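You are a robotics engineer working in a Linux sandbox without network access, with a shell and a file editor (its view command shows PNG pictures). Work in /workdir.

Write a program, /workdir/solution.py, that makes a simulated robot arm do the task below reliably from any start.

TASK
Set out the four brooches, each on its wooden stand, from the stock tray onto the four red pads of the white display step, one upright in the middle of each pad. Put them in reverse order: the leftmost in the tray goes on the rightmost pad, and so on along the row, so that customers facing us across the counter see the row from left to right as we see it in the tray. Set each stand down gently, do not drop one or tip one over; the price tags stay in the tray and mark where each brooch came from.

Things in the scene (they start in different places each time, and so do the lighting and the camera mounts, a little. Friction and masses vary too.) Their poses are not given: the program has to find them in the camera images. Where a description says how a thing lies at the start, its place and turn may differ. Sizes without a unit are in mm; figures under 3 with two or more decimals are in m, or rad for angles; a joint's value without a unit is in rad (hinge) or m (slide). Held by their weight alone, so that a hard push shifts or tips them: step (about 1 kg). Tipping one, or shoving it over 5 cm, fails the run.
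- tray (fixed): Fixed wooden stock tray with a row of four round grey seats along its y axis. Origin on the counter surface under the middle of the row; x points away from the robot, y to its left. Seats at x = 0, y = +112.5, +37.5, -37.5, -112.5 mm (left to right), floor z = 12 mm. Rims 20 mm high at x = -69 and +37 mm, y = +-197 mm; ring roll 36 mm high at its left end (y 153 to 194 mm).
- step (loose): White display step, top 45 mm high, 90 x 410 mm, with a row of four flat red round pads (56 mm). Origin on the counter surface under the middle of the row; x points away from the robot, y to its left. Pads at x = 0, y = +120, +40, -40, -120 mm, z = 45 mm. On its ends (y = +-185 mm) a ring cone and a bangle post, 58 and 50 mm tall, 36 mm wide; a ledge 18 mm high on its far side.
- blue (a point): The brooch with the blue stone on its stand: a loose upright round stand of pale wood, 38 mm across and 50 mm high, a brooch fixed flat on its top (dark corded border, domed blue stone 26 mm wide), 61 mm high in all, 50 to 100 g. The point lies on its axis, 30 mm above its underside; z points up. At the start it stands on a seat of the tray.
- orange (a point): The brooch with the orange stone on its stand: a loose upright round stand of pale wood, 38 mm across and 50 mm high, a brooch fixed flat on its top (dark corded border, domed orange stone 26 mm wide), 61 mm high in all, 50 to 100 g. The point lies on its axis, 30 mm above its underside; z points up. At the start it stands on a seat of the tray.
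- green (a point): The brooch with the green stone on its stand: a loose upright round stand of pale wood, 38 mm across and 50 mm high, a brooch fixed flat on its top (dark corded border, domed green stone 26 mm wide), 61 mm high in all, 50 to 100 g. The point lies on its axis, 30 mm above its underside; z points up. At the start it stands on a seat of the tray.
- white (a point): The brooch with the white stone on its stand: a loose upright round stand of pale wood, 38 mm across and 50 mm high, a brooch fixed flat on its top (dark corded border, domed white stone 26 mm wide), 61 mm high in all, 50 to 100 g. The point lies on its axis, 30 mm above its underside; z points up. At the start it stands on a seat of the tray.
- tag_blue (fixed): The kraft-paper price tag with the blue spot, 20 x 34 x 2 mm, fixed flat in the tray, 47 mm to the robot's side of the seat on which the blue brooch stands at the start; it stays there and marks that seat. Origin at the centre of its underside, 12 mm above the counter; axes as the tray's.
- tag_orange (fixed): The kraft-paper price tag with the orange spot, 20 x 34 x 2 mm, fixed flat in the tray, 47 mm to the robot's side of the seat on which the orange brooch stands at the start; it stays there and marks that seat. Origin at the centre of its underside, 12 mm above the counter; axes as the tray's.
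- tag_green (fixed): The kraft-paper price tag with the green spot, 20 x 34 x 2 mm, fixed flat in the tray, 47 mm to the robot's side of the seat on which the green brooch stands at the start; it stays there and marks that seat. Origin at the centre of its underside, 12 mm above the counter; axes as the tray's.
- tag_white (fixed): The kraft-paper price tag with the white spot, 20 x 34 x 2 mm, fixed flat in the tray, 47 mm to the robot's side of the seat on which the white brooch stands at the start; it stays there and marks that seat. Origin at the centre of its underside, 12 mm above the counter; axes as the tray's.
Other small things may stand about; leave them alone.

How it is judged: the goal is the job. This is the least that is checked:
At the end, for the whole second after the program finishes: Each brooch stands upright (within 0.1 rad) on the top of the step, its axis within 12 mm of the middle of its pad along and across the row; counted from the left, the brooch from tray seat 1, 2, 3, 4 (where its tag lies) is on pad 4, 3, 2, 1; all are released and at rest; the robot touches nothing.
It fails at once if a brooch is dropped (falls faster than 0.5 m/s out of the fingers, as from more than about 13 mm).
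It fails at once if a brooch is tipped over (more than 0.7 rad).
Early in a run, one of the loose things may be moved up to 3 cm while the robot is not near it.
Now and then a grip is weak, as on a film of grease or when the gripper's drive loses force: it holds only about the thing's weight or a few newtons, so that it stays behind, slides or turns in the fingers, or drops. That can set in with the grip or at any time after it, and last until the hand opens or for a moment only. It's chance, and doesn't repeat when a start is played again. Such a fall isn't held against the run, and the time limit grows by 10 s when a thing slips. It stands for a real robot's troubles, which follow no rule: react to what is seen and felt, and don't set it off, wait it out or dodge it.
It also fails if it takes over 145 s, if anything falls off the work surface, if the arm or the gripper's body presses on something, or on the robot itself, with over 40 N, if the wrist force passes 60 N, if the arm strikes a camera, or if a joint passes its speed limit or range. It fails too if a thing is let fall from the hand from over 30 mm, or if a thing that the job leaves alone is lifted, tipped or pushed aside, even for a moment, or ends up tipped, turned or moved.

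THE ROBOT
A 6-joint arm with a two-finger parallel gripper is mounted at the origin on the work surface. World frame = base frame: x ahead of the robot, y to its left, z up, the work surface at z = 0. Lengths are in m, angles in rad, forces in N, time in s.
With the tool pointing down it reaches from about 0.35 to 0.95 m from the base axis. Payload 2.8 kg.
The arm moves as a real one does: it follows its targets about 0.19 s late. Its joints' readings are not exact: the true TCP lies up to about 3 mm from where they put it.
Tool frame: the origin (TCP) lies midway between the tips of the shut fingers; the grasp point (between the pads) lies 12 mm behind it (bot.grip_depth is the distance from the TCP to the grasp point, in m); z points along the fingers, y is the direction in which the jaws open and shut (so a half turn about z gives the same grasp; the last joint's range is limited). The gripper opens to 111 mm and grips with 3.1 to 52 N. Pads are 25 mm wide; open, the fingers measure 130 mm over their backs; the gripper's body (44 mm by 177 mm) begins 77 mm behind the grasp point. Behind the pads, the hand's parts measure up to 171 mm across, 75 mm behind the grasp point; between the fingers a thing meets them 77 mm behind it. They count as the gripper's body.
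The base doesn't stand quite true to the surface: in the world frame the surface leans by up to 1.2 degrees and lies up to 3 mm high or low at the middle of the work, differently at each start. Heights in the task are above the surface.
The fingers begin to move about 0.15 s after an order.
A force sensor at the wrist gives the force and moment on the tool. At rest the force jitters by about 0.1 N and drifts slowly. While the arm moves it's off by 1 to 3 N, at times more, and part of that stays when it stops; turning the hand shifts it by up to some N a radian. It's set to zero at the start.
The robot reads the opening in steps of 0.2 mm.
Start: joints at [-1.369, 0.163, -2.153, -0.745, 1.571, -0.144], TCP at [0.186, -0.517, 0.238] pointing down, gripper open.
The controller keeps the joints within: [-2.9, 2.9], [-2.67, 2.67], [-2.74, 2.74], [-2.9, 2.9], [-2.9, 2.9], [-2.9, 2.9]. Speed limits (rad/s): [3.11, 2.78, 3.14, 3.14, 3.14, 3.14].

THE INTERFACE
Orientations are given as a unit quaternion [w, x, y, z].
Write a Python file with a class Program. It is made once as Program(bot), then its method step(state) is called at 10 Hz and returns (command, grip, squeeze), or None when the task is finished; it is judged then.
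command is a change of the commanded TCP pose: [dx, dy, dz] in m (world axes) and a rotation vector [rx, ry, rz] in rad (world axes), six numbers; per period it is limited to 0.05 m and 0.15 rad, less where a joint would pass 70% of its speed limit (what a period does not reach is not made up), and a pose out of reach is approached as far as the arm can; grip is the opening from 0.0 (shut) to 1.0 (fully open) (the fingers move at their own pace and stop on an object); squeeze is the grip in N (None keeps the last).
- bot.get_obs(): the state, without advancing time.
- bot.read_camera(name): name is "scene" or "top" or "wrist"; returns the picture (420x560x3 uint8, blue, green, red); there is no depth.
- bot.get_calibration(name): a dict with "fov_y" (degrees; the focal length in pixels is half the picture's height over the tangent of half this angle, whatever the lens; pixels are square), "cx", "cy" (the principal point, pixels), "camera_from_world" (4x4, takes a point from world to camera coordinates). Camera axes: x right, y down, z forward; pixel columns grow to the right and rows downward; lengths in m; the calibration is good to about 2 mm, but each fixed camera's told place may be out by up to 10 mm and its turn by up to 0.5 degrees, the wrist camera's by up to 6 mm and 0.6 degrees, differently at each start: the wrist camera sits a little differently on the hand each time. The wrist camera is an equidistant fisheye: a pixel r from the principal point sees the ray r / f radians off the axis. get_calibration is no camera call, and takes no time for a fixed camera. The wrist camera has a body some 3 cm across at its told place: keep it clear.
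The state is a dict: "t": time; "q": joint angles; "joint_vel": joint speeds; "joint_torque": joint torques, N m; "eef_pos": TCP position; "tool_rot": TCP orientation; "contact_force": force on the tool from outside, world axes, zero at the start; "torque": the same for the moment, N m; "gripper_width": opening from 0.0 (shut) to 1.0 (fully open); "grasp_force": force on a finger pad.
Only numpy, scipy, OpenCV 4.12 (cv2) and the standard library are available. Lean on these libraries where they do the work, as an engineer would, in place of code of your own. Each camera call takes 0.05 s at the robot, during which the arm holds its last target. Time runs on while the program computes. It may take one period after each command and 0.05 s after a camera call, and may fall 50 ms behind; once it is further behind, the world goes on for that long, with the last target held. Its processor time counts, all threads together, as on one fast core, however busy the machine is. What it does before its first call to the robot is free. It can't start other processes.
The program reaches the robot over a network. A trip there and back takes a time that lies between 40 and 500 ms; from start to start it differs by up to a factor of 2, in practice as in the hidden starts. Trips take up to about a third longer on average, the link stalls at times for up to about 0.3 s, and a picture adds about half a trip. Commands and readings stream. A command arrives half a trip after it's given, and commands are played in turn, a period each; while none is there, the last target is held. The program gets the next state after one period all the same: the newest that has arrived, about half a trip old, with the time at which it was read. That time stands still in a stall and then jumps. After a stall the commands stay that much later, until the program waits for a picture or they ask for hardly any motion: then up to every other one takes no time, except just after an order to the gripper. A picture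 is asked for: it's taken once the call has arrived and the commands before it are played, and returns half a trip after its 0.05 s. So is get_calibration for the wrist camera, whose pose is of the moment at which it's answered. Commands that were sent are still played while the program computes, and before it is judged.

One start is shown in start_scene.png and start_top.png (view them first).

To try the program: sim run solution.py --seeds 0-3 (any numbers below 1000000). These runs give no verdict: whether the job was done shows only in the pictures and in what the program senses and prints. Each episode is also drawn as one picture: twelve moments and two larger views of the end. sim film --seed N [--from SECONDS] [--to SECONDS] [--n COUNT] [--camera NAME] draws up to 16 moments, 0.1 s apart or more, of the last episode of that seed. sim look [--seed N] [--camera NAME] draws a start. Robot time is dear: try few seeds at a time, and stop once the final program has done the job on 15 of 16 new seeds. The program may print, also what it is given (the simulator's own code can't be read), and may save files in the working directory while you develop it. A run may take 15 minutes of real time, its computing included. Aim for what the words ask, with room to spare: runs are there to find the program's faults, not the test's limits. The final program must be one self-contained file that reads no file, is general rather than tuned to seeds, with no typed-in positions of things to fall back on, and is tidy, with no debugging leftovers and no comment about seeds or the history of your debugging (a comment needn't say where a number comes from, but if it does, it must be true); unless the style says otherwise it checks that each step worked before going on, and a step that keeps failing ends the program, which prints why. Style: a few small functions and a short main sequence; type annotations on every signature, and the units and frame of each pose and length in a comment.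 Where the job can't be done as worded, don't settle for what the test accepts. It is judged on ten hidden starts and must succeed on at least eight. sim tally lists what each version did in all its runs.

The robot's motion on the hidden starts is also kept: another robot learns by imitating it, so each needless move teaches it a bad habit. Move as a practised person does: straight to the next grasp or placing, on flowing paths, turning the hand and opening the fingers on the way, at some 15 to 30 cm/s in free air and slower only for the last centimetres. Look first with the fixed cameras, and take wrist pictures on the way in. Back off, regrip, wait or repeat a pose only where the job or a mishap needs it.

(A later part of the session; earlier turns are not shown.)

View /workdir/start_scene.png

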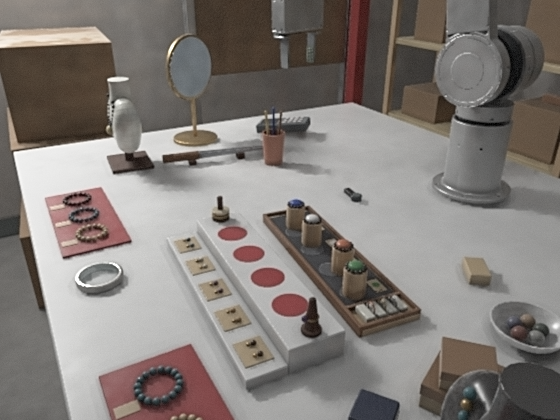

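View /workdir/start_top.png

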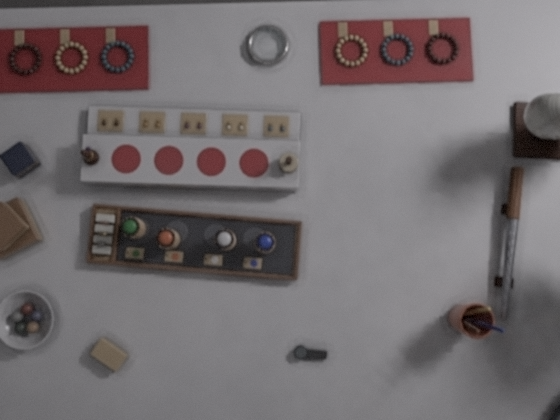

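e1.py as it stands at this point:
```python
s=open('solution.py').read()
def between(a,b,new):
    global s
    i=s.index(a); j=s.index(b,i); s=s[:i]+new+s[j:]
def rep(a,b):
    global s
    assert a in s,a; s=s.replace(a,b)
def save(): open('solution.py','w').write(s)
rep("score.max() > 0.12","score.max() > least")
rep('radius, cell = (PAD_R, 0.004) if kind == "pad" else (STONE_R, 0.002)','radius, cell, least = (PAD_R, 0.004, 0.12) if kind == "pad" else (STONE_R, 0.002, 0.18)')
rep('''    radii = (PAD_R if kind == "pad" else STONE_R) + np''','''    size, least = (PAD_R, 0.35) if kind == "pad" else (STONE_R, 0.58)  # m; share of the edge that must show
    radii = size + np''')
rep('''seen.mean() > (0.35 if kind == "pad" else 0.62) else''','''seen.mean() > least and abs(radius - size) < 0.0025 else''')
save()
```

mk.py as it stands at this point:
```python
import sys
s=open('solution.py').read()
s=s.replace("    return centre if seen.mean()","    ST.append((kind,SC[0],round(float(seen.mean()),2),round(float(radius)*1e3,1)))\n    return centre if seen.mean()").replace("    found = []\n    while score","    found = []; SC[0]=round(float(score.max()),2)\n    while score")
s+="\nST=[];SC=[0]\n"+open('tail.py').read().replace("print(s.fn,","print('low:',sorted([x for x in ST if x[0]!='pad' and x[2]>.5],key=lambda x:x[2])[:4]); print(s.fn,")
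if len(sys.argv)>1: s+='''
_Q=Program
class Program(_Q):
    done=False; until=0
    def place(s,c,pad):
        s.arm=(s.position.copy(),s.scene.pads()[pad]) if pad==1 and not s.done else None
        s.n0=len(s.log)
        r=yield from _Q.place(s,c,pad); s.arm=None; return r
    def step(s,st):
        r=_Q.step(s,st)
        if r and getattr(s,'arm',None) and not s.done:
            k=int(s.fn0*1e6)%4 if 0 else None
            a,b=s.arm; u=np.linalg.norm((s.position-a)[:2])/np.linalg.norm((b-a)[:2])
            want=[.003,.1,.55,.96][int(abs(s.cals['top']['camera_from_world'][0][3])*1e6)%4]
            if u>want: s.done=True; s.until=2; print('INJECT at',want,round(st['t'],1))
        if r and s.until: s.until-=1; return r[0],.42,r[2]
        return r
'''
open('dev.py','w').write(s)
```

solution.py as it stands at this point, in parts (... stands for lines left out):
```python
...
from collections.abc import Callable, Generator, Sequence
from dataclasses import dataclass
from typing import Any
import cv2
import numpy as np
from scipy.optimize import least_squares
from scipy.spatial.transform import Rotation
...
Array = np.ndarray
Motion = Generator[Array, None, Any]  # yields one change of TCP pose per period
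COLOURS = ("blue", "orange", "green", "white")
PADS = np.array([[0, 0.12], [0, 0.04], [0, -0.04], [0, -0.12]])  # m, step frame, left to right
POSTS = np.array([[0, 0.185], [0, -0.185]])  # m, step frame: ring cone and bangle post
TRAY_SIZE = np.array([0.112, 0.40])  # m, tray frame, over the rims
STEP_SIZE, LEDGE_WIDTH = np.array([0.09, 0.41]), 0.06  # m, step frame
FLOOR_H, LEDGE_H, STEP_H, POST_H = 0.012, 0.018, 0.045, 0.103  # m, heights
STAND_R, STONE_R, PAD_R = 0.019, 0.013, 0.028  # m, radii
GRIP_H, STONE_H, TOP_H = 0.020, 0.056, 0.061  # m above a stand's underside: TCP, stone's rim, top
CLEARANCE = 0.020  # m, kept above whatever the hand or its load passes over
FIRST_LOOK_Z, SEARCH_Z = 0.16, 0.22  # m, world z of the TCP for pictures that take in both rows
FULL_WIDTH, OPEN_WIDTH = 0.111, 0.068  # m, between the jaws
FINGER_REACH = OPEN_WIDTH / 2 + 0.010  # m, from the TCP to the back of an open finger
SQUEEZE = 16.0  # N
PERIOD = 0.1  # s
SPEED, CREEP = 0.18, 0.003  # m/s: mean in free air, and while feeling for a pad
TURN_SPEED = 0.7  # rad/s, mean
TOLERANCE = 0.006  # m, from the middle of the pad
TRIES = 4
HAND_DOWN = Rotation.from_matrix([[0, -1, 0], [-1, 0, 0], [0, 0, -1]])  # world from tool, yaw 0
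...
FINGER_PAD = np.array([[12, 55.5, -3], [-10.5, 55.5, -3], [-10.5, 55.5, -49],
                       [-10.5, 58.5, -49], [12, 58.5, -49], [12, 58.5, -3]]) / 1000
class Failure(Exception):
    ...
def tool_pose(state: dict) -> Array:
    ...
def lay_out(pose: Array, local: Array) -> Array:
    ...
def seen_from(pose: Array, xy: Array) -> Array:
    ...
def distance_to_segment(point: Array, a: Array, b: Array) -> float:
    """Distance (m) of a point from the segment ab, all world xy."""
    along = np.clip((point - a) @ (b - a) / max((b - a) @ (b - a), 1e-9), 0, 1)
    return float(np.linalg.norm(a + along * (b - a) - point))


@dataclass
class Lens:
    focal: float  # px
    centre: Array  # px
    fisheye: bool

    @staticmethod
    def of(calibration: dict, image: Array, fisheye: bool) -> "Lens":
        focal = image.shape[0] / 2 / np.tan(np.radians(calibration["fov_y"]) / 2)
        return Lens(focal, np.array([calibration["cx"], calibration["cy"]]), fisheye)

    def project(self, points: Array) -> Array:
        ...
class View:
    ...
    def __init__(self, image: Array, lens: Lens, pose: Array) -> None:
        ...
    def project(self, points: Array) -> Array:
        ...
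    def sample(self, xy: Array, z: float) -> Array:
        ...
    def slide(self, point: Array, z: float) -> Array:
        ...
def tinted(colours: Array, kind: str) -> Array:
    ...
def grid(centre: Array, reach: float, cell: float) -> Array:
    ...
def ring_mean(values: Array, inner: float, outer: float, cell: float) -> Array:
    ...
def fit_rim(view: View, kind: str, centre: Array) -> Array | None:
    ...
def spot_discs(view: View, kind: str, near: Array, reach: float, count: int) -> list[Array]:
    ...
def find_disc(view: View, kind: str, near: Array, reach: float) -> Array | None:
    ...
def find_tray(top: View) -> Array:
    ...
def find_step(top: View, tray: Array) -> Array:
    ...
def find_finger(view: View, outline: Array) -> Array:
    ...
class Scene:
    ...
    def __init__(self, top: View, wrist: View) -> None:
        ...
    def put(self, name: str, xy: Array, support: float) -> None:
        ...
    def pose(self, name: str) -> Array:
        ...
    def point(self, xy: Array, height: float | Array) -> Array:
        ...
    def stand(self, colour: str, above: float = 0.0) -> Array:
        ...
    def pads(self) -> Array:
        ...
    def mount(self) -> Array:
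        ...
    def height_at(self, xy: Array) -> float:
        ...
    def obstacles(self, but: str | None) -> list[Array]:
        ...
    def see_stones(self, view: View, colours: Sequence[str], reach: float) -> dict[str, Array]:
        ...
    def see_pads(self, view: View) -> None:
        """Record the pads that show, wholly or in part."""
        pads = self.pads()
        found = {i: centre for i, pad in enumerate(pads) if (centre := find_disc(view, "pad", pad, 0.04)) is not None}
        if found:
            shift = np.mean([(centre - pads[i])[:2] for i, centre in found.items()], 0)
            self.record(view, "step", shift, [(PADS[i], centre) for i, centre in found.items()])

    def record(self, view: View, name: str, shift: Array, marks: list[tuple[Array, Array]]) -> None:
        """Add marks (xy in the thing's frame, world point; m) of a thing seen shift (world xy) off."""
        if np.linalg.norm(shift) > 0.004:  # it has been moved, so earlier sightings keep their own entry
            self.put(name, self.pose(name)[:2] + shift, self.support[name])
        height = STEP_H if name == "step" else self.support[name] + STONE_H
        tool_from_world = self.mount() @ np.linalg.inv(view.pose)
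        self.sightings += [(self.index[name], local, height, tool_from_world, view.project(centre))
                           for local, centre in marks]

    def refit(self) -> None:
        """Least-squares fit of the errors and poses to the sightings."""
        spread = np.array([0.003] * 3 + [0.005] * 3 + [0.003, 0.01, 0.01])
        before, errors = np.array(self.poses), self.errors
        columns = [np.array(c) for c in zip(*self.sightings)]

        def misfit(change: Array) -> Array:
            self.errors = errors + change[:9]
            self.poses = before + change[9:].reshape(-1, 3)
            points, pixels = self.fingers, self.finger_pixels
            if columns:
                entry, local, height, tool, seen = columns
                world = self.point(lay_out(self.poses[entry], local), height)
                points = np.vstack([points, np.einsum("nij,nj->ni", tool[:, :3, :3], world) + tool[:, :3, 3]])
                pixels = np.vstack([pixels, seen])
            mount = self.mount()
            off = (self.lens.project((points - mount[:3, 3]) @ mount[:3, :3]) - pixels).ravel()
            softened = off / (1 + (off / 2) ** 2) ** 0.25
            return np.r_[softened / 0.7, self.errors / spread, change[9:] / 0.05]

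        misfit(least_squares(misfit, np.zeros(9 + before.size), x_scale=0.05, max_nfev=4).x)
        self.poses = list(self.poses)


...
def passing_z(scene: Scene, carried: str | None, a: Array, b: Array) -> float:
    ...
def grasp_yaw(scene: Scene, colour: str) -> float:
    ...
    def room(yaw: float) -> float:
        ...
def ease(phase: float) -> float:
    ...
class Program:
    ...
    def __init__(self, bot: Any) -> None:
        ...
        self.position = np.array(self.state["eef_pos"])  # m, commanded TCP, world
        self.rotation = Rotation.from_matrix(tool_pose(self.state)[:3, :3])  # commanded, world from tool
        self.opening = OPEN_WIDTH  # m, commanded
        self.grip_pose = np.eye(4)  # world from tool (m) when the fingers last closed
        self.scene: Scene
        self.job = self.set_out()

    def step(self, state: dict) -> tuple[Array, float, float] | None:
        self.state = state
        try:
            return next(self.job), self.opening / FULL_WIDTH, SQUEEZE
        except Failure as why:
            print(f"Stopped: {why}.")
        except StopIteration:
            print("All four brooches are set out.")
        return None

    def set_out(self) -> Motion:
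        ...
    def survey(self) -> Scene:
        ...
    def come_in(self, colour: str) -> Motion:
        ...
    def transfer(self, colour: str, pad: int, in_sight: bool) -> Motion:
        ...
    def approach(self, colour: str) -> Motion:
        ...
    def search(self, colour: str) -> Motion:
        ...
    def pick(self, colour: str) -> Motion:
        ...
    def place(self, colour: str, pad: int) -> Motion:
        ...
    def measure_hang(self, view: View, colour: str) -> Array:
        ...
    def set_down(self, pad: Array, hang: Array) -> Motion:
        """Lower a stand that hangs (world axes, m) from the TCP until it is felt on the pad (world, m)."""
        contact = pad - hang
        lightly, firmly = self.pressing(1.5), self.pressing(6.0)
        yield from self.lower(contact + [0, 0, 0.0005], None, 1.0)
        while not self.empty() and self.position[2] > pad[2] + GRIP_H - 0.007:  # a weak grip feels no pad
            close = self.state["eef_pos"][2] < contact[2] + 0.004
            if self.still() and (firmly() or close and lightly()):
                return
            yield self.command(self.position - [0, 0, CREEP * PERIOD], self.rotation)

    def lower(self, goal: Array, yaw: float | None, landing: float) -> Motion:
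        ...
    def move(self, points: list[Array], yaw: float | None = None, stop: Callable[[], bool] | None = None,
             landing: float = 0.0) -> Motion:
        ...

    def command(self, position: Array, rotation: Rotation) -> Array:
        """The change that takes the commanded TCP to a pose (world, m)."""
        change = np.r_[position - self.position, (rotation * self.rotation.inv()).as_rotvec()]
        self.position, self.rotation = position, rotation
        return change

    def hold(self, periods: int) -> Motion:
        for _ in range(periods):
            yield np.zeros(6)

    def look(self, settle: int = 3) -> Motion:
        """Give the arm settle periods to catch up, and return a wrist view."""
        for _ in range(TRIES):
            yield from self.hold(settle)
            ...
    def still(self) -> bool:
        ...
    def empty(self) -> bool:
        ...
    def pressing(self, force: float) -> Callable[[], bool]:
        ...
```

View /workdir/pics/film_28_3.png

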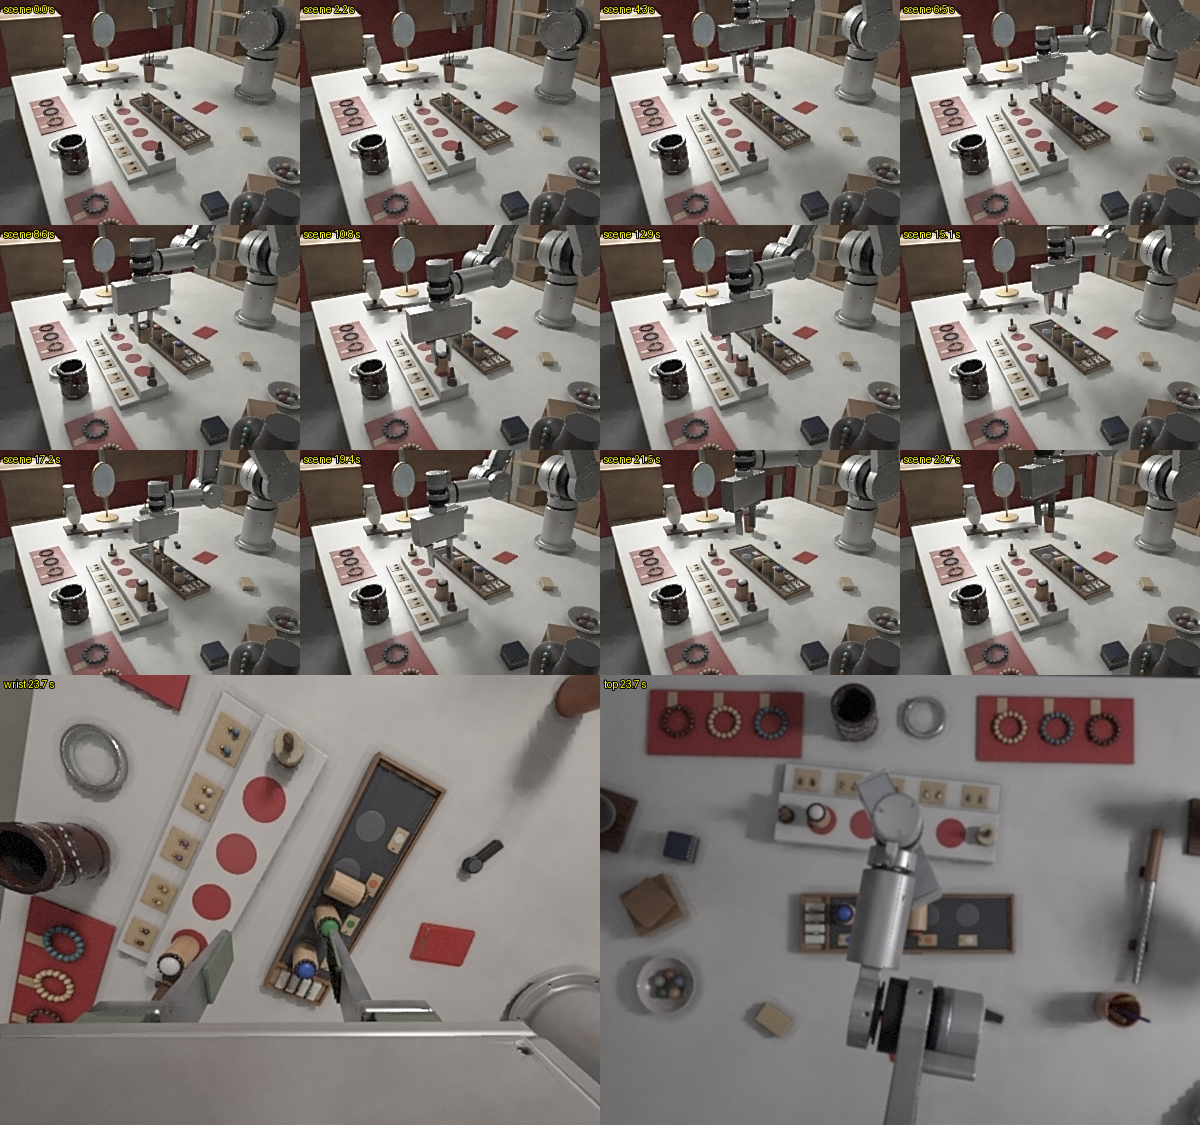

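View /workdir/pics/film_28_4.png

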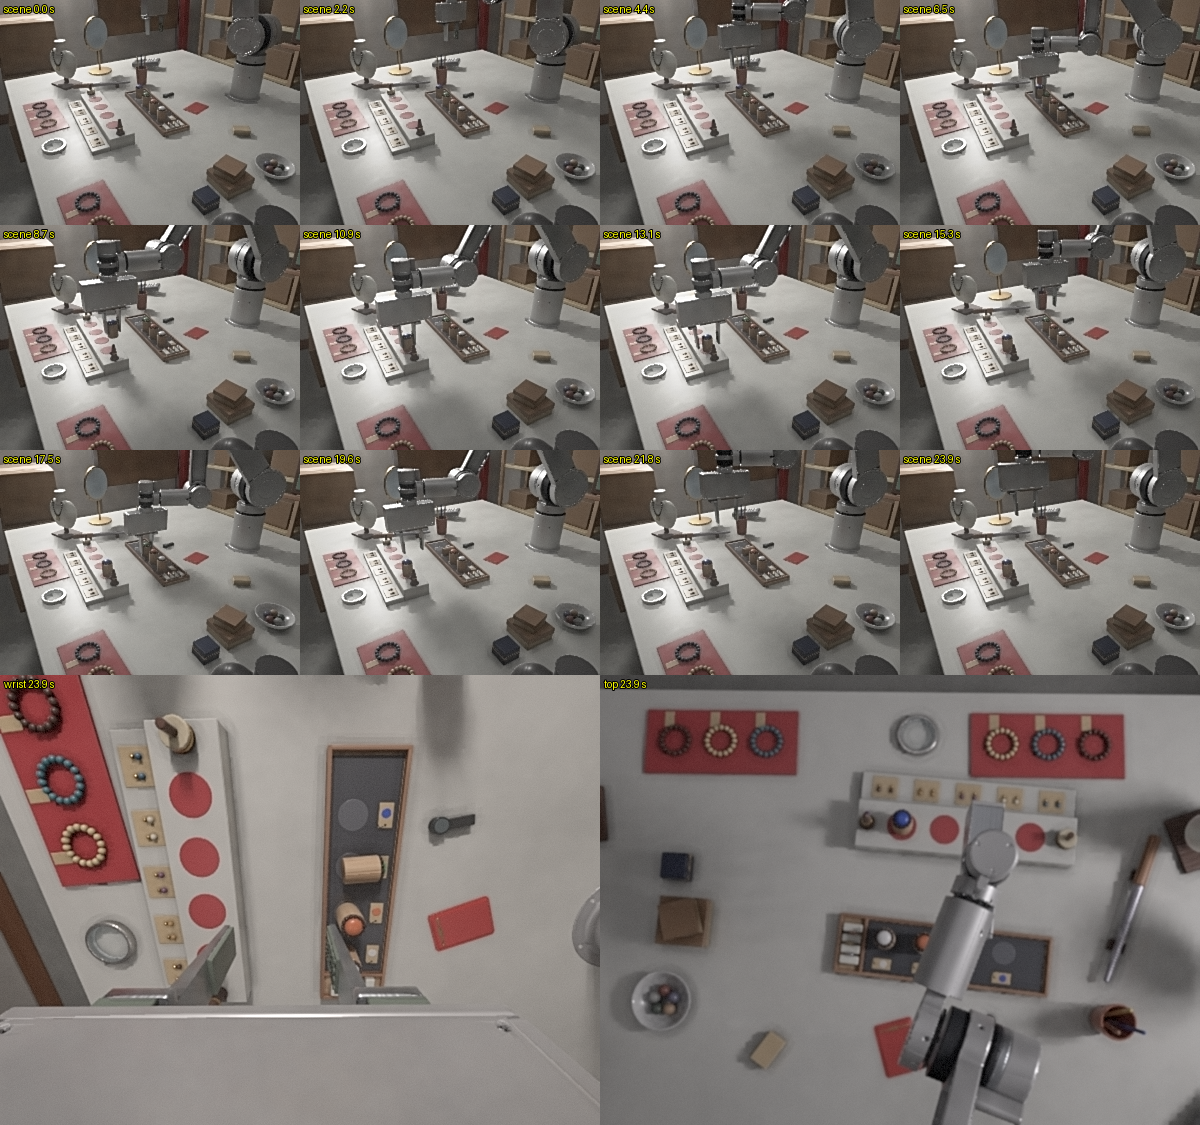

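```bash
cd /workdir; cat ed.py - > e1.py <<'E'
rep('''    def hold(self, periods: int) -> Motion:
''','''    def hold(self, periods: int) -> Motion:
        """Keep the commanded pose."""
''')
rep('''fisheye: bool) -> "Lens":
''','''fisheye: bool) -> "Lens":
        """The lens that a camera's calibration describes."""
''')
rep('''    def step(self, state: dict) -> tuple[Array, float, float] | None:
''','''    def step(self, state: dict) -> tuple[Array, float, float] | None:
        """The next change of pose (world axes, m and rad), opening (0 to 1) and squeeze (N)."""
''')
rep("        before, errors = np.array","        before, errors = np.array")
rep("        spread = np.array([0.003] * 3 + [0.005] * 3 + [0.003, 0.01, 0.01])\n","        spread = np.array([0.003] * 3 + [0.005] * 3 + [0.003, 0.01, 0.01])  # likely size of each error\n")
rep("        def misfit(change: Array) -> Array:\n","        def misfit(change: Array) -> Array:\n            \"\"\"Apply a change to the errors and poses; returns the weighted residuals.\"\"\"\n")
rep("(off / 2) ** 2) ** 0.25\n","(off / 2) ** 2) ** 0.25  # px; outliers count for less\n")
rep('''        contact = pad - hang
''','''        contact = pad - hang  # m, world: the TCP when the stand should touch
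''')
rep("CLEARANCE = 0.020  # m, kept above whatever the hand or its load passes over","CLEARANCE = 0.020  # m, planned above whatever the hand or its load passes over")
save()
E
python3 e1.py; sed -n 1,300p solution.py; awk 'length>120' solution.py; sim run solution.py --seeds 100-107
```

```text
"""Set four brooches from the stock tray onto the display step, in reverse order.

Lengths are in m, angles in rad, forces in N, times in s. Points are in the world frame
unless a comment names another. A "height" is measured from the counter, which may lean.
A "yaw" is about world z; at yaw 0 the jaws open along world x and the camera is on the right.
"""
from collections.abc import Callable, Generator, Sequence
from dataclasses import dataclass
from typing import Any

import cv2
import numpy as np
from scipy.optimize import least_squares
from scipy.spatial.transform import Rotation

cv2.setNumThreads(1)

Array = np.ndarray
Motion = Generator[Array, None, Any]  # yields one change of TCP pose per period

COLOURS = ("blue", "orange", "green", "white")
PADS = np.array([[0, 0.12], [0, 0.04], [0, -0.04], [0, -0.12]])  # m, step frame, left to right
POSTS = np.array([[0, 0.185], [0, -0.185]])  # m, step frame: ring cone and bangle post
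TRAY_SIZE = np.array([0.112, 0.40])  # m, tray frame, over the rims
STEP_SIZE, LEDGE_WIDTH = np.array([0.09, 0.41]), 0.06  # m, step frame
FLOOR_H, LEDGE_H, STEP_H, POST_H = 0.012, 0.018, 0.045, 0.103  # m, heights
STAND_R, STONE_R, PAD_R = 0.019, 0.013, 0.028  # m, radii
GRIP_H, STONE_H, TOP_H = 0.020, 0.056, 0.061  # m above a stand's underside: TCP, stone's rim, top
CLEARANCE = 0.020  # m, planned above whatever the hand or its load passes over
FIRST_LOOK_Z, SEARCH_Z = 0.16, 0.22  # m, world z of the TCP for pictures that take in both rows
FULL_WIDTH, OPEN_WIDTH = 0.111, 0.068  # m, between the jaws
FINGER_REACH = OPEN_WIDTH / 2 + 0.010  # m, from the TCP to the back of an open finger
SQUEEZE = 16.0  # N
PERIOD = 0.1  # s
SPEED, CREEP = 0.18, 0.003  # m/s: mean in free air, and while feeling for a pad
TURN_SPEED = 0.7  # rad/s, mean
TOLERANCE = 0.006  # m, from the middle of the pad
TRIES = 4
HAND_DOWN = Rotation.from_matrix([[0, -1, 0], [-1, 0, 0], [0, 0, -1]])  # world from tool, yaw 0
# m, tool frame: outline of the open hand's +y finger pad as the wrist camera sees it
FINGER_PAD = np.array([[12, 55.5, -3], [-10.5, 55.5, -3], [-10.5, 55.5, -49],
                       [-10.5, 58.5, -49], [12, 58.5, -49], [12, 58.5, -3]]) / 1000


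class Failure(Exception):
    """The job cannot go on."""


# ---------------------------------------------------------------- geometry

def tool_pose(state: dict) -> Array:
    """Measured pose, world from tool (4x4, m)."""
    rotation = Rotation.from_quat(np.roll(state["tool_rot"], -1))
    return np.vstack([np.c_[rotation.as_matrix(), state["eef_pos"]], [0, 0, 0, 1]])


def lay_out(pose: Array, local: Array) -> Array:
    """World xy (m) of points given in the frame of a thing at pose (x, y, yaw)."""
    c, s = np.cos(pose[..., 2]), np.sin(pose[..., 2])
    x, y = local[..., 0], local[..., 1]
    return pose[..., :2] + np.stack([c * x - s * y, s * x + c * y], -1)


def seen_from(pose: Array, xy: Array) -> Array:
    """World xy (m) expressed in the frame of a thing at pose (x, y, yaw)."""
    return lay_out(np.r_[0, 0, -pose[2]], xy[..., :2] - pose[:2])


def distance_to_segment(point: Array, a: Array, b: Array) -> float:
    """Distance (m) of a point from the segment ab, all world xy."""
    along = np.clip((point - a) @ (b - a) / max((b - a) @ (b - a), 1e-9), 0, 1)
    return float(np.linalg.norm(a + along * (b - a) - point))


@dataclass
class Lens:
    focal: float  # px
    centre: Array  # px
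    fisheye: bool

    @staticmethod
    def of(calibration: dict, image: Array, fisheye: bool) -> "Lens":
        """The lens that a camera's calibration describes."""
        focal = image.shape[0] / 2 / np.tan(np.radians(calibration["fov_y"]) / 2)
        return Lens(focal, np.array([calibration["cx"], calibration["cy"]]), fisheye)

    def project(self, points: Array) -> Array:
        """Pixels of points given in the camera frame (m)."""
        off_axis = np.hypot(points[..., 0], points[..., 1]) + 1e-12
        scale = np.arctan2(off_axis, points[..., 2]) / off_axis if self.fisheye else 1 / points[..., 2]
        return self.centre + self.focal * scale[..., None] * points[..., :2]


class View:
    """A picture with the pose it was taken from, scaled so that the counter is white (1, 1, 1)."""

    def __init__(self, image: Array, lens: Lens, pose: Array) -> None:
        self.image, self.lens, self.pose = image, lens, pose  # pose: world from camera, 4x4, m
        some = image[::8, ::8].reshape(-1, 3)
        self.white = np.median(some[some.min(1) >= np.median(some.min(1))], 0).astype(np.float32)

    def project(self, points: Array) -> Array:
        """Pixels of world points (m)."""
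        return self.lens.project((points - self.pose[:3, 3]) @ self.pose[:3, :3])

    def sample(self, xy: Array, z: float) -> Array:
        """Colours (BGR) at a grid of world xy on the level z (m); black outside the picture."""
        pixels = self.project(np.dstack([xy, np.full(xy.shape[:2], z)])).astype(np.float32)
        return cv2.remap(self.image, pixels, None, cv2.INTER_LINEAR) / self.white

    def slide(self, point: Array, z: float) -> Array:
        """World point (m) on the level z that lies on the same line of sight as point."""
        eye = self.pose[:3, 3]
        return eye + (point - eye) * (z - eye[2]) / (point[2] - eye[2])


# ---------------------------------------------------------------- finding things in a picture

def tinted(colours: Array, kind: str) -> Array:
    """Where BGR colours are those of a pad or of a stone, in light or in shade."""
    h, s, v = cv2.split(cv2.cvtColor(colours, cv2.COLOR_BGR2HSV))
    return (v > 0.18) & {"pad": ((h > 335) | (h < 8)) & (s > 0.2),
                         "blue": (h > 200) & (h < 260) & (s > 0.25),
                         "green": (h > 90) & (h < 170) & (s > 0.22),
                         "orange": (h > 5) & (h < 26) & (s > 0.3),
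                         "white": (s < 0.14) & (v > 0.3)}[kind]


def grid(centre: Array, reach: float, cell: float) -> Array:
    """Square grid of world xy (m) about centre."""
    steps = np.arange(-round(reach / cell), round(reach / cell) + 1) * cell
    return centre[:2] + np.dstack(np.meshgrid(steps, steps))


def ring_mean(values: Array, inner: float, outer: float, cell: float) -> Array:
    """Mean of the values over a ring (radii in m) about each grid cell."""
    radius = np.linalg.norm(grid(np.zeros(2), outer, cell), axis=2)
    ring = ((radius >= inner) & (radius <= outer)).astype(np.float32)
    return cv2.filter2D(values.astype(np.float32), -1, ring / ring.sum(), borderType=cv2.BORDER_CONSTANT)


def fit_rim(view: View, kind: str, centre: Array) -> Array | None:
    """Centre (world, m) of the level circle along the edge of a pad or stone, given a rough one."""
    pixel = np.linalg.norm(centre - view.pose[:3, 3]) / view.lens.focal  # m
    size, least = (PAD_R, 0.35) if kind == "pad" else (STONE_R, 0.58)  # m; share of the edge that must show
    radii = size + np.linspace(-1, 1, 25) * (0.0035 + pixel)
    angles = np.linspace(0, 2 * np.pi, 60, endpoint=False)
    spokes = np.c_[np.cos(angles), np.sin(angles)]
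    for _ in range(2):
        colours = view.sample(centre[:2] + spokes[:, None] * radii[:, None], centre[2])
        if kind == "pad":
            signal = -colours[..., 1]
            framed = tinted(colours, "white")[:, -5:].any(1)
        else:
            signal = colours.max(2)
            framed = signal[:, -10:].min(1) < 0.7 * signal[:, :5].mean(1)
        fall = np.maximum(-np.gradient(cv2.blur(signal, (3, 1)), axis=1), 1e-6) ** 3
        edge = spokes * (fall @ radii / fall.sum(1))[:, None]
        seen = tinted(colours, kind)[:, :4].any(1) & framed & (colours.max(2).min(1) > 0)
        for limit in np.array([0.002, 0.0007, 0.0003]) + pixel:
            fit = np.linalg.lstsq(np.c_[2 * edge, np.ones(60)][seen], (edge[seen] ** 2).sum(1))[0]
            radius = np.sqrt(abs(fit[2] + fit[:2] @ fit[:2]))
            seen &= abs(np.linalg.norm(edge - fit[:2], axis=1) - radius) < limit
        centre = centre + np.r_[fit[:2], 0]
    return centre if seen.mean() > least and abs(radius - size) < 0.0025 else None


def spot_discs(view: View, kind: str, near: Array, reach: float, count: int) -> list[Array]:
    """Rough centres (world, m, on near's level) of the likeliest pads or stones within reach (m) of near."""
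    radius, cell, least = (PAD_R, 0.004, 0.12) if kind == "pad" else (STONE_R, 0.002, 0.18)
    xy = grid(near, reach + radius + 0.008, cell)
    colours = view.sample(xy, near[2])
    inside = tinted(colours, kind)
    if kind == "pad":
        score = ring_mean(inside, 0.020, 0.027, cell) * ring_mean(tinted(colours, "white"), 0.029, 0.036, cell)
    else:
        light = colours.max(2) ** 2
        border = ring_mean(light, 0.014, 0.018, cell) / (ring_mean(light, 0, 0.011, cell) + 0.001)
        score = ring_mean(inside, 0, 0.011, cell) ** 2 * (1 - border)
    score[np.linalg.norm(xy - near[:2], axis=2) > reach] = 0
    found = []
    while score.max() > least and len(found) < count:
        found.append(np.r_[xy[np.unravel_index(score.argmax(), score.shape)], near[2]])
        score[np.linalg.norm(xy - found[-1][:2], axis=2) < 1.5 * radius] = 0
    return found


def find_disc(view: View, kind: str, near: Array, reach: float) -> Array | None:
    """Centre (world, m, on near's level) of a pad or stone within reach (m) of near."""
    centres = (fit_rim(view, kind, spot) for spot in spot_discs(view, kind, near, reach, 2))
    return next((centre for centre in centres if centre is not None), None)


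def find_tray(top: View) -> Array:
    """Pose (world x, y, yaw) of the middle of the tray: a dark oblong on the white counter."""
    cell = 0.007
    xy = grid(top.slide(top.pose[:3, 3] + top.pose[:3, 2], FLOOR_H), 0.45, cell)
    darkest = top.sample(xy, FLOOR_H).min(2)
    dark = ((darkest < 0.62) & (darkest > 0)).astype(np.float32)
    matches = []
    for yaw in np.arange(-0.4, 0.41, 0.05):
        beyond = (abs(seen_from(np.r_[0, 0, yaw], grid(np.zeros(2), 0.23, cell))) - TRAY_SIZE / 2).max(2)
        inside, around = beyond < 0, (beyond > 0.003) & (beyond < 0.02)
        score = cv2.filter2D(dark, -1, inside / inside.sum() - 0.5 * around / around.sum())
        _, best, _, (column, row) = cv2.minMaxLoc(score)
        matches.append((best, *xy[row, column], yaw))
    if max(matches)[0] < 0.55:
        raise Failure("the tray is not in sight")
    return np.array(max(matches)[1:])


def find_step(top: View, tray: Array) -> Array:
    """Pose (world x, y, yaw) of the step, from its four pads near the tray (x, y, yaw)."""
    pads = np.array([c[:2] for c in spot_discs(top, "pad", np.r_[tray[:2], STEP_H], 0.42, 4)])
    if len(pads) == 4:
        pads = pads[np.argsort(-pads[:, 1])]
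        along = pads[0] - pads[3]
        pose = np.r_[pads.mean(0), np.arctan2(-along[0], along[1])]
        if abs(lay_out(pose, PADS) - pads).max() < 0.01:
            return pose
    raise Failure("the row of four pads is not in sight")


def find_finger(view: View, outline: Array) -> Array:
    """Pixel of a finger pad's middle; view.pose and outline are in the tool frame (m)."""
    margin = 24  # px
    corners = view.project(outline)
    x, y, w, h = cv2.boundingRect(corners.astype(np.float32)) + np.array([-4, -4, 8, 8])
    polygon = np.int32((corners - [x, y]) * 16)
    shape = cv2.fillPoly(np.zeros((h, w), np.uint8), [polygon], 255, cv2.LINE_AA, 4)
    against_counter = cv2.polylines(np.zeros((h, w), np.float32), [polygon[:4]], False, 1, 5, cv2.LINE_8, 4)
    patch = view.image[y - margin:y + h + margin, x - margin:x + w + margin] / view.white
    slopes = [[cv2.Sobel(cv2.GaussianBlur(im, (0, 0), 1), cv2.CV_32F, d, 1 - d) for d in (0, 1)]
              for im in (-patch.mean(2), shape.astype(np.float32))]
    strength = np.hypot(*slopes[0]) + 0.3
    score = sum(cv2.matchTemplate(a / strength, t * against_counter, cv2.TM_CCORR) for a, t in zip(*slopes))
    best = cv2.minMaxLoc(cv2.resize(score, None, fx=4, fy=4, interpolation=cv2.INTER_CUBIC))[3]
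    return view.project(outline.mean(0)) + (np.array(best) + 0.5) / 4 - 0.5 - margin


# ---------------------------------------------------------------- what is known of the scene

class Scene:
    """Poses of the step and stands, the counter's plane and the wrist camera's true mount.

    All are fitted together to everything the wrist camera has seen, its own fingers included.
    """

    def __init__(self, top: View, wrist: View) -> None:
        """From the top picture, and a wrist picture of the open hand posed in the tool frame."""
        self.tray = find_tray(top)  # world x, y, yaw
        self.poses = [find_step(top, self.tray)]  # world x, y, yaw: one entry per place a thing has had
        self.index = {"step": 0}  # each thing's present entry in poses
        self.support = {"step": 0.0}  # m, height each thing stands at
        floor = lay_out(self.tray, np.array([0, -0.025]))  # world xy, middle of the part beside the ring roll
        for colour in COLOURS:
            found = spot_discs(top, colour, np.r_[floor, FLOOR_H + STONE_H], 0.172, 1)
            if not found:
                raise Failure(f"the {colour} brooch is not in the tray")
            self.put(colour, found[0], FLOOR_H)
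        self.lens, self.told_mount = wrist.lens, wrist.pose  # tool from camera, 4x4, m
        outlines = (FINGER_PAD, FINGER_PAD * [1, -1, 1])
        self.fingers = np.array([o.mean(0) for o in outlines])  # m, tool frame
        self.finger_pixels = np.array([find_finger(wrist, o) for o in outlines])
        self.errors = np.zeros(9)  # mount shift (m) and turn (rad), counter's z (m) and two slopes
        self.sightings = []  # (entry in poses, xy in its frame, height, tool from world, pixel); m
        self.refit()

    def put(self, name: str, xy: Array, support: float) -> None:
        """Note that a thing now stands at world xy on the height support (m)."""
        self.poses.append(np.r_[xy[:2], self.pose(name)[2] if name in self.index else 0])
        self.index[name], self.support[name] = len(self.poses) - 1, support

    def pose(self, name: str) -> Array:
        """World x, y (m) and yaw of a thing."""
        return self.poses[self.index[name]]

    def point(self, xy: Array, height: float | Array) -> Array:
        """World point (m) at a height above the counter."""
        z = height + self.errors[6] + (xy[..., :2] - self.tray[:2]) @ self.errors[7:]
        return np.concatenate([xy[..., :2], z[..., None]], -1)

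    def stand(self, colour: str, above: float = 0.0) -> Array:
        """World point (m) on a stand's axis, above its underside."""
        return self.point(self.pose(colour), self.support[colour] + above)

    def pads(self) -> Array:
        """Middles of the pads (world, m), left to right."""
        return self.point(lay_out(self.pose("step"), PADS), STEP_H)

    def mount(self) -> Array:
        """Tool from wrist camera (4x4, m)."""
        mount = self.told_mount.copy()
        mount[:3, :3] = cv2.Rodrigues(self.errors[3:6])[0] @ mount[:3, :3]
        mount[:3, 3] += self.errors[:3]
        return mount

    def height_at(self, xy: Array) -> float:
        """Height (m) of what a stand would rest on at world xy (m)."""
        step_x, step_y = seen_from(self.pose("step"), xy)
seed 100: ran (52.67 s, 0.17 s of it while the program computed)
  peaks (forces smoothed over 0.04 s; joint_speed as a share of its limit): {'wrist_N': 28.11, 'joint_speed': 0.31}
  printed:
    11.9 s: the orange brooch is not in the middle of its pad.
    All four brooches are set out.
seed 101: ran (46.73 s, 0.22 s of it while the program computed)
  peaks (forces smoothed over 0.04 s; joint_speed as a share of its limit): {'wrist_N': 16.12, 'joint_speed': 0.27}
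  printed:
    All four brooches are set out.
seed 102: ran (44.33 s, 0.23 s of it while the program computed)
  peaks (forces smoothed over 0.04 s; joint_speed as a share of its limit): {'wrist_N': 13.52, 'joint_speed': 0.31}
  printed:
    All four brooches are set out.
seed 103: ran (42.57 s, 0.23 s of it while the program computed)
  peaks (forces smoothed over 0.04 s; joint_speed as a share of its limit): {'wrist_N': 13.75, 'joint_speed': 0.29}
  printed:
    All four brooches are set out.
seed 104: ran (45.01 s, 0.31 s of it while the program computed)
  peaks (forces smoothed over 0.04 s; joint_speed as a share of its limit): {'wrist_N': 12.1, 'joint_speed': 0.32}
  printed:
    All four brooches are set out.
seed 105: ran (49.53 s, 0.25 s of it while the program computed)
  peaks (forces smoothed over 0.04 s; joint_speed as a share of its limit): {'wrist_N': 13.51, 'joint_speed': 0.3}
  printed:
    All four brooches are set out.
seed 106: ran (45.11 s, 0.2 s of it while the program computed)
  peaks (forces smoothed over 0.04 s; joint_speed as a share of its limit): {'wrist_N': 16.33, 'joint_speed': 0.3}
  printed:
    All four brooches are set out.
seed 107: ran (45.51 s, 0.36 s of it while the program computed)
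  peaks (forces smoothed over 0.04 s; joint_speed as a share of its limit): {'wrist_N': 13.93, 'joint_speed': 0.3}
  printed:
    All four brooches are set out.
seed 100 drawn, picture: /workdir/pics/film_36_100.png
seed 101 drawn, picture: /workdir/pics/film_36_101.png
seed 102 drawn, picture: /workdir/pics/film_36_102.png
seed 103 drawn, picture: /workdir/pics/film_36_103.png
seed 104 drawn, picture: /workdir/pics/film_36_104.png
seed 105 drawn, picture: /workdir/pics/film_36_105.png
seed 106 drawn, picture: /workdir/pics/film_36_106.png
seed 107 drawn, picture: /workdir/pics/film_36_107.png
8 run
```

```bash
cd /workdir; sim film --seed 100 --from 4 --to 13 --n 16 --camera wrist; python3 mk.py; sim run dev.py --seeds 100
```

```bash
cd /workdir; ls -t pics | head -4
```

```text
picture: /workdir/pics/part_1_100.png
seed 100: ran (52.89 s, 0.78 s of it while the program computed)
  peaks (forces smoothed over 0.04 s; joint_speed as a share of its limit): {'wrist_N': 27.3, 'joint_speed': 0.32}
  printed:
    11.8 orange hang [  0.6   2.1 -21. ] touch 6.6 F 26.5 n 17 off [ 6.6 -0.2] pads [3, 2]
    11.8 s: the orange brooch is not in the middle of its pad.
    19.6 orange hang [  1.    0.3 -20.3] touch 0.0 F 9.0 n 22 off [ 0.6 -0.7] pads [2, 2]
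       WEAK from 26.2 (grip at 24.4) n=1 [613. 107. 117.] 5.5
    29.7 white hang [  0.3   2.1 -23.6] touch 0.9 F 8.5 n 21 off [1.  0.1] pads [3, 3]
    39.9 blue hang [  0.7   1.  -20.7] touch -0.6 F 6.9 n 25 off [ 0.9 -1.3] pads [2, 3]
    50.4 green hang [  0.9   0.4 -20.9] touch -1.1 F 8.4 n 27 off [ 0.6 -1.5] pads [2, 2]
    All four brooches are set out.
    low: [('blue', 0.86, 0.67, 13.1), ('green', 0.61, 0.75, 12.8), ('green', 0.57, 0.78, 13.0), ('blue', 0.75, 0.85, 12.9)]
    data/r_44534.pkl [  3.5   0.2   1.8   1.   -4.5  -5.8  -0.4 -13.2  -4.1]
seed 100 drawn, picture: /workdir/pics/film_37_100.png
1 run
```

```text
film_37_100.png
part_1_100.png
film_36_107.png
film_36_106.png
```

```bash
cd /workdir; cat > rp.py <<'E'
import pickle,sys
from solution import *
np.set_printoptions(precision=1,suppress=True,linewidth=160)
pics,log,cals,(fo,ce,M,err)=pickle.load(open('data/r_%s.pkl'%sys.argv[1],'rb'))
L=Lens(fo,ce,True)
sc=Scene(View(pics[0][1],Lens.of(cals['top'],pics[0][1],False),np.linalg.inv(cals['top']['camera_from_world'])),View(pics[1][1],L,M))
rec=sc.record
def r(v,n,sh,m): print('  ',n,'shift',sh*1e3,[(c-(sc.point(lay_out(sc.pose(n),l),0)))[:2]*1e3 for l,c in m] if n=='step' else ''); rec(v,n,sh,m)
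sc.record=r
def V(i): return View(pics[i][1],L,tool_pose(pics[i][2])@sc.mount())
def show(t): sc.refit(); print(t,sc.errors*1e3,'step',sc.pose('step')*1e3,'pad z',sc.pads()[:,2]*1e3)
row=sorted(COLOURS,key=lambda c:seen_from(sc.tray,sc.pose(c))[1])
v=V(2); sh=sc.see_stones(v,COLOURS,.06); s=np.median(list(sh.values()),0)
for p in (sc.tray,sc.pose('step'),*(sc.pose(c) for c in COLOURS if c not in sh)): p[:2]+=s
sc.see_pads(v); show('V1')
sc.see_stones(V(3),[row[0]],.01); show('V2')
sc.see_pads(V(4)); show('V3'); show('V3'); print('final',err*1e3)
cv2.imwrite('a.png',np.hstack([p[1] for p in pics[2:6]]))
E
python3 rp.py 44534
```

View /workdir/a.png

```text
   orange shift [ 0.5 10.7] 
   white shift [1.9 7.9] 
   step shift [-2.5 -3. ] [array([-2.5, -3. ])]
V1 [ 2.6  0.6  1.4  1.8  1.3 -3.4 -0.  -0.   0. ] step [659.   87.3 101.1] pad z [45. 45. 45. 45.]
   orange shift [-0.3  1.3] 
V2 [ 2.9  0.3  1.6 -0.1 -0.9 -4.   1.7 -0.1 -2.8] step [657.   86.5 100.8] pad z [46.2 46.4 46.6 46.9]
   step shift [18.9 -3.1] [array([ 24.5, -56.6]), array([16.4, 22.9]), array([15.7, 24.4])]
V3 [  3.4   0.4   1.7   0.5  -3.9  -4.   -3.4 -14.9 -22.3] step [674.7 109.6  76.3] pad z [34.6 36.3 38.  39.6]
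V3 [  3.3   0.4   1.7   0.4  -3.9  -3.9  -3.1 -13.2 -21.7] step [674.6 109.8  75.8] pad z [35.4 37.  38.7 40.3]
final [  3.5   0.2   1.8   1.   -4.5  -5.8  -0.4 -13.2  -4.1]
```

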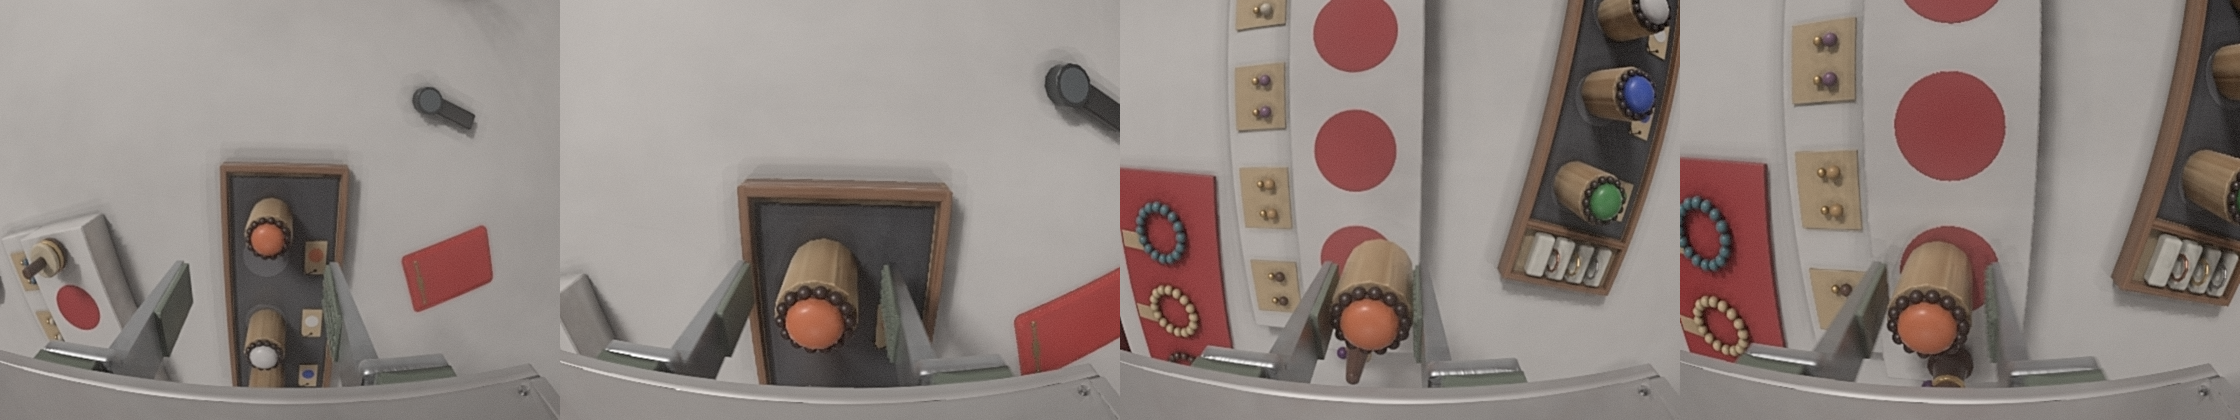

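```bash
cd /workdir; cat ed.py - > e1.py <<'E'
rep('''    centres = (fit_rim(view, kind, spot) for spot in spot_discs(view, kind, near, reach, 2))
    return next((centre for centre in centres if centre is not None), None)
''','''    for spot in spot_discs(view, kind, near, reach, 2):
        centre = fit_rim(view, kind, spot)
        if centre is not None and np.linalg.norm(centre - near) < reach:
            return centre
    return None
''')
between('''        """Record the pads that show''',"    def record",'''        """Record the pads that show, wholly or in part, and agree on where the step is."""
        pads = self.pads()
        found = {i: centre for i, pad in enumerate(pads) if (centre := find_disc(view, "pad", pad, 0.04)) is not None}
        shifts = {i: (centre - pads[i])[:2] for i, centre in found.items()}
        groups = [[i for i in shifts if np.linalg.norm(shifts[i] - shift) < 0.015] for shift in shifts.values()]
        if agreed := max(groups, key=len, default=[]):
            shift = np.mean([shifts[i] for i in agreed], 0)
            self.record(view, "step", shift, [(PADS[i], found[i]) for i in agreed])

''')
save()
E
python3 e1.py; python3 rp.py 44534
cat > ev.py <<'E'
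import pickle,sys,glob
from solution import *
np.set_printoptions(precision=1,suppress=True,linewidth=160)
for f in glob.glob('data/r_*'):
  pics,log,cals,(fo,ce,M,err)=pickle.load(open(f,'rb'))
  if pics[4][2]['eef_pos'][0]<.58: continue
  L=Lens(fo,ce,True); out=[]
  seg=[l[0] for l in log[pics[4][3]:pics[5][3]+1]]; z=max(seg,key=lambda s:s['contact_force'][2])['eef_pos'][2]
  for var in (0,1):
    sc=Scene(View(pics[0][1],Lens.of(cals['top'],pics[0][1],False),np.linalg.inv(cals['top']['camera_from_world'])),View(pics[1][1],L,M))
    V=lambda i: View(pics[i][1],L,tool_pose(pics[i][2])@sc.mount())
    row=sorted(COLOURS,key=lambda c:seen_from(sc.tray,sc.pose(c))[1])
    v=V(2); sh=sc.see_stones(v,COLOURS,.06); s=np.median(list(sh.values()),0)
    for p in (sc.tray,sc.pose('step'),*(sc.pose(c) for c in COLOURS if c not in sh)): p[:2]+=s
    sc.see_pads(v); sc.refit(); sc.see_stones(V(3),[row[0]],.01); sc.refit()
    v=V(4); n=len(sc.sightings); sc.see_pads(v); n=len(sc.sightings)-n
    if var: sc.see_stones(v,row[1:],.02)
    sc.refit()
    out.append(z-(sc.pads()[0,2]+pics[3][2]['eef_pos'][2]-sc.stand(row[0])[2]))
  print(f,n,np.array(out)*1e3)
E
python3 ev.py
```

```text
   orange shift [ 0.5 10.7] 
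   white shift [1.9 7.9] 
   step shift [-2.5 -3. ] [array([-2.5, -3. ])]
V1 [ 2.6  0.6  1.4  1.8  1.3 -3.4 -0.  -0.   0. ] step [659.   87.3 101.1] pad z [45. 45. 45. 45.]
   orange shift [-0.3  1.3] 
V2 [ 2.9  0.3  1.6 -0.1 -0.9 -4.   1.7 -0.1 -2.8] step [657.   86.5 100.8] pad z [46.2 46.4 46.6 46.9]
   step shift [16.5 22.8] [array([17.3, 21.2]), array([16.4, 22.9]), array([15.7, 24.4])]
V3 [ 3.   0.3  1.6  0.2 -1.9 -4.  -0.4 -7.5 -9.2] step [673.7 110.1  91.3] pad z [41.5 42.2 42.8 43.5]
V3 [ 3.   0.3  1.6  0.2 -2.  -4.  -0.4 -7.5 -9.2] step [673.7 110.1  91.2] pad z [41.5 42.2 42.8 43.5]
final [  3.5   0.2   1.8   1.   -4.5  -5.8  -0.4 -13.2  -4.1]
data/r_43311.pkl 3 [1.7 1.7]
data/r_11968.pkl 3 [1.9 1.9]
data/r_6629.pkl 2 [-2.2 -2. ]
data/r_59087.pkl 2 [1.9 1.9]
data/r_48377.pkl 2 [-0.8 -0.8]
data/r_44534.pkl 3 [0.2 0.2]
data/r_23843.pkl 3 [1.  0.5]
data/r_30171.pkl 2 [1.6 1.6]
data/r_20605.pkl 2 [-2.6 -2. ]
data/r_26077.pkl 2 [2.1 2.1]
data/r_31312.pkl 2 [0.2 0.2]
```

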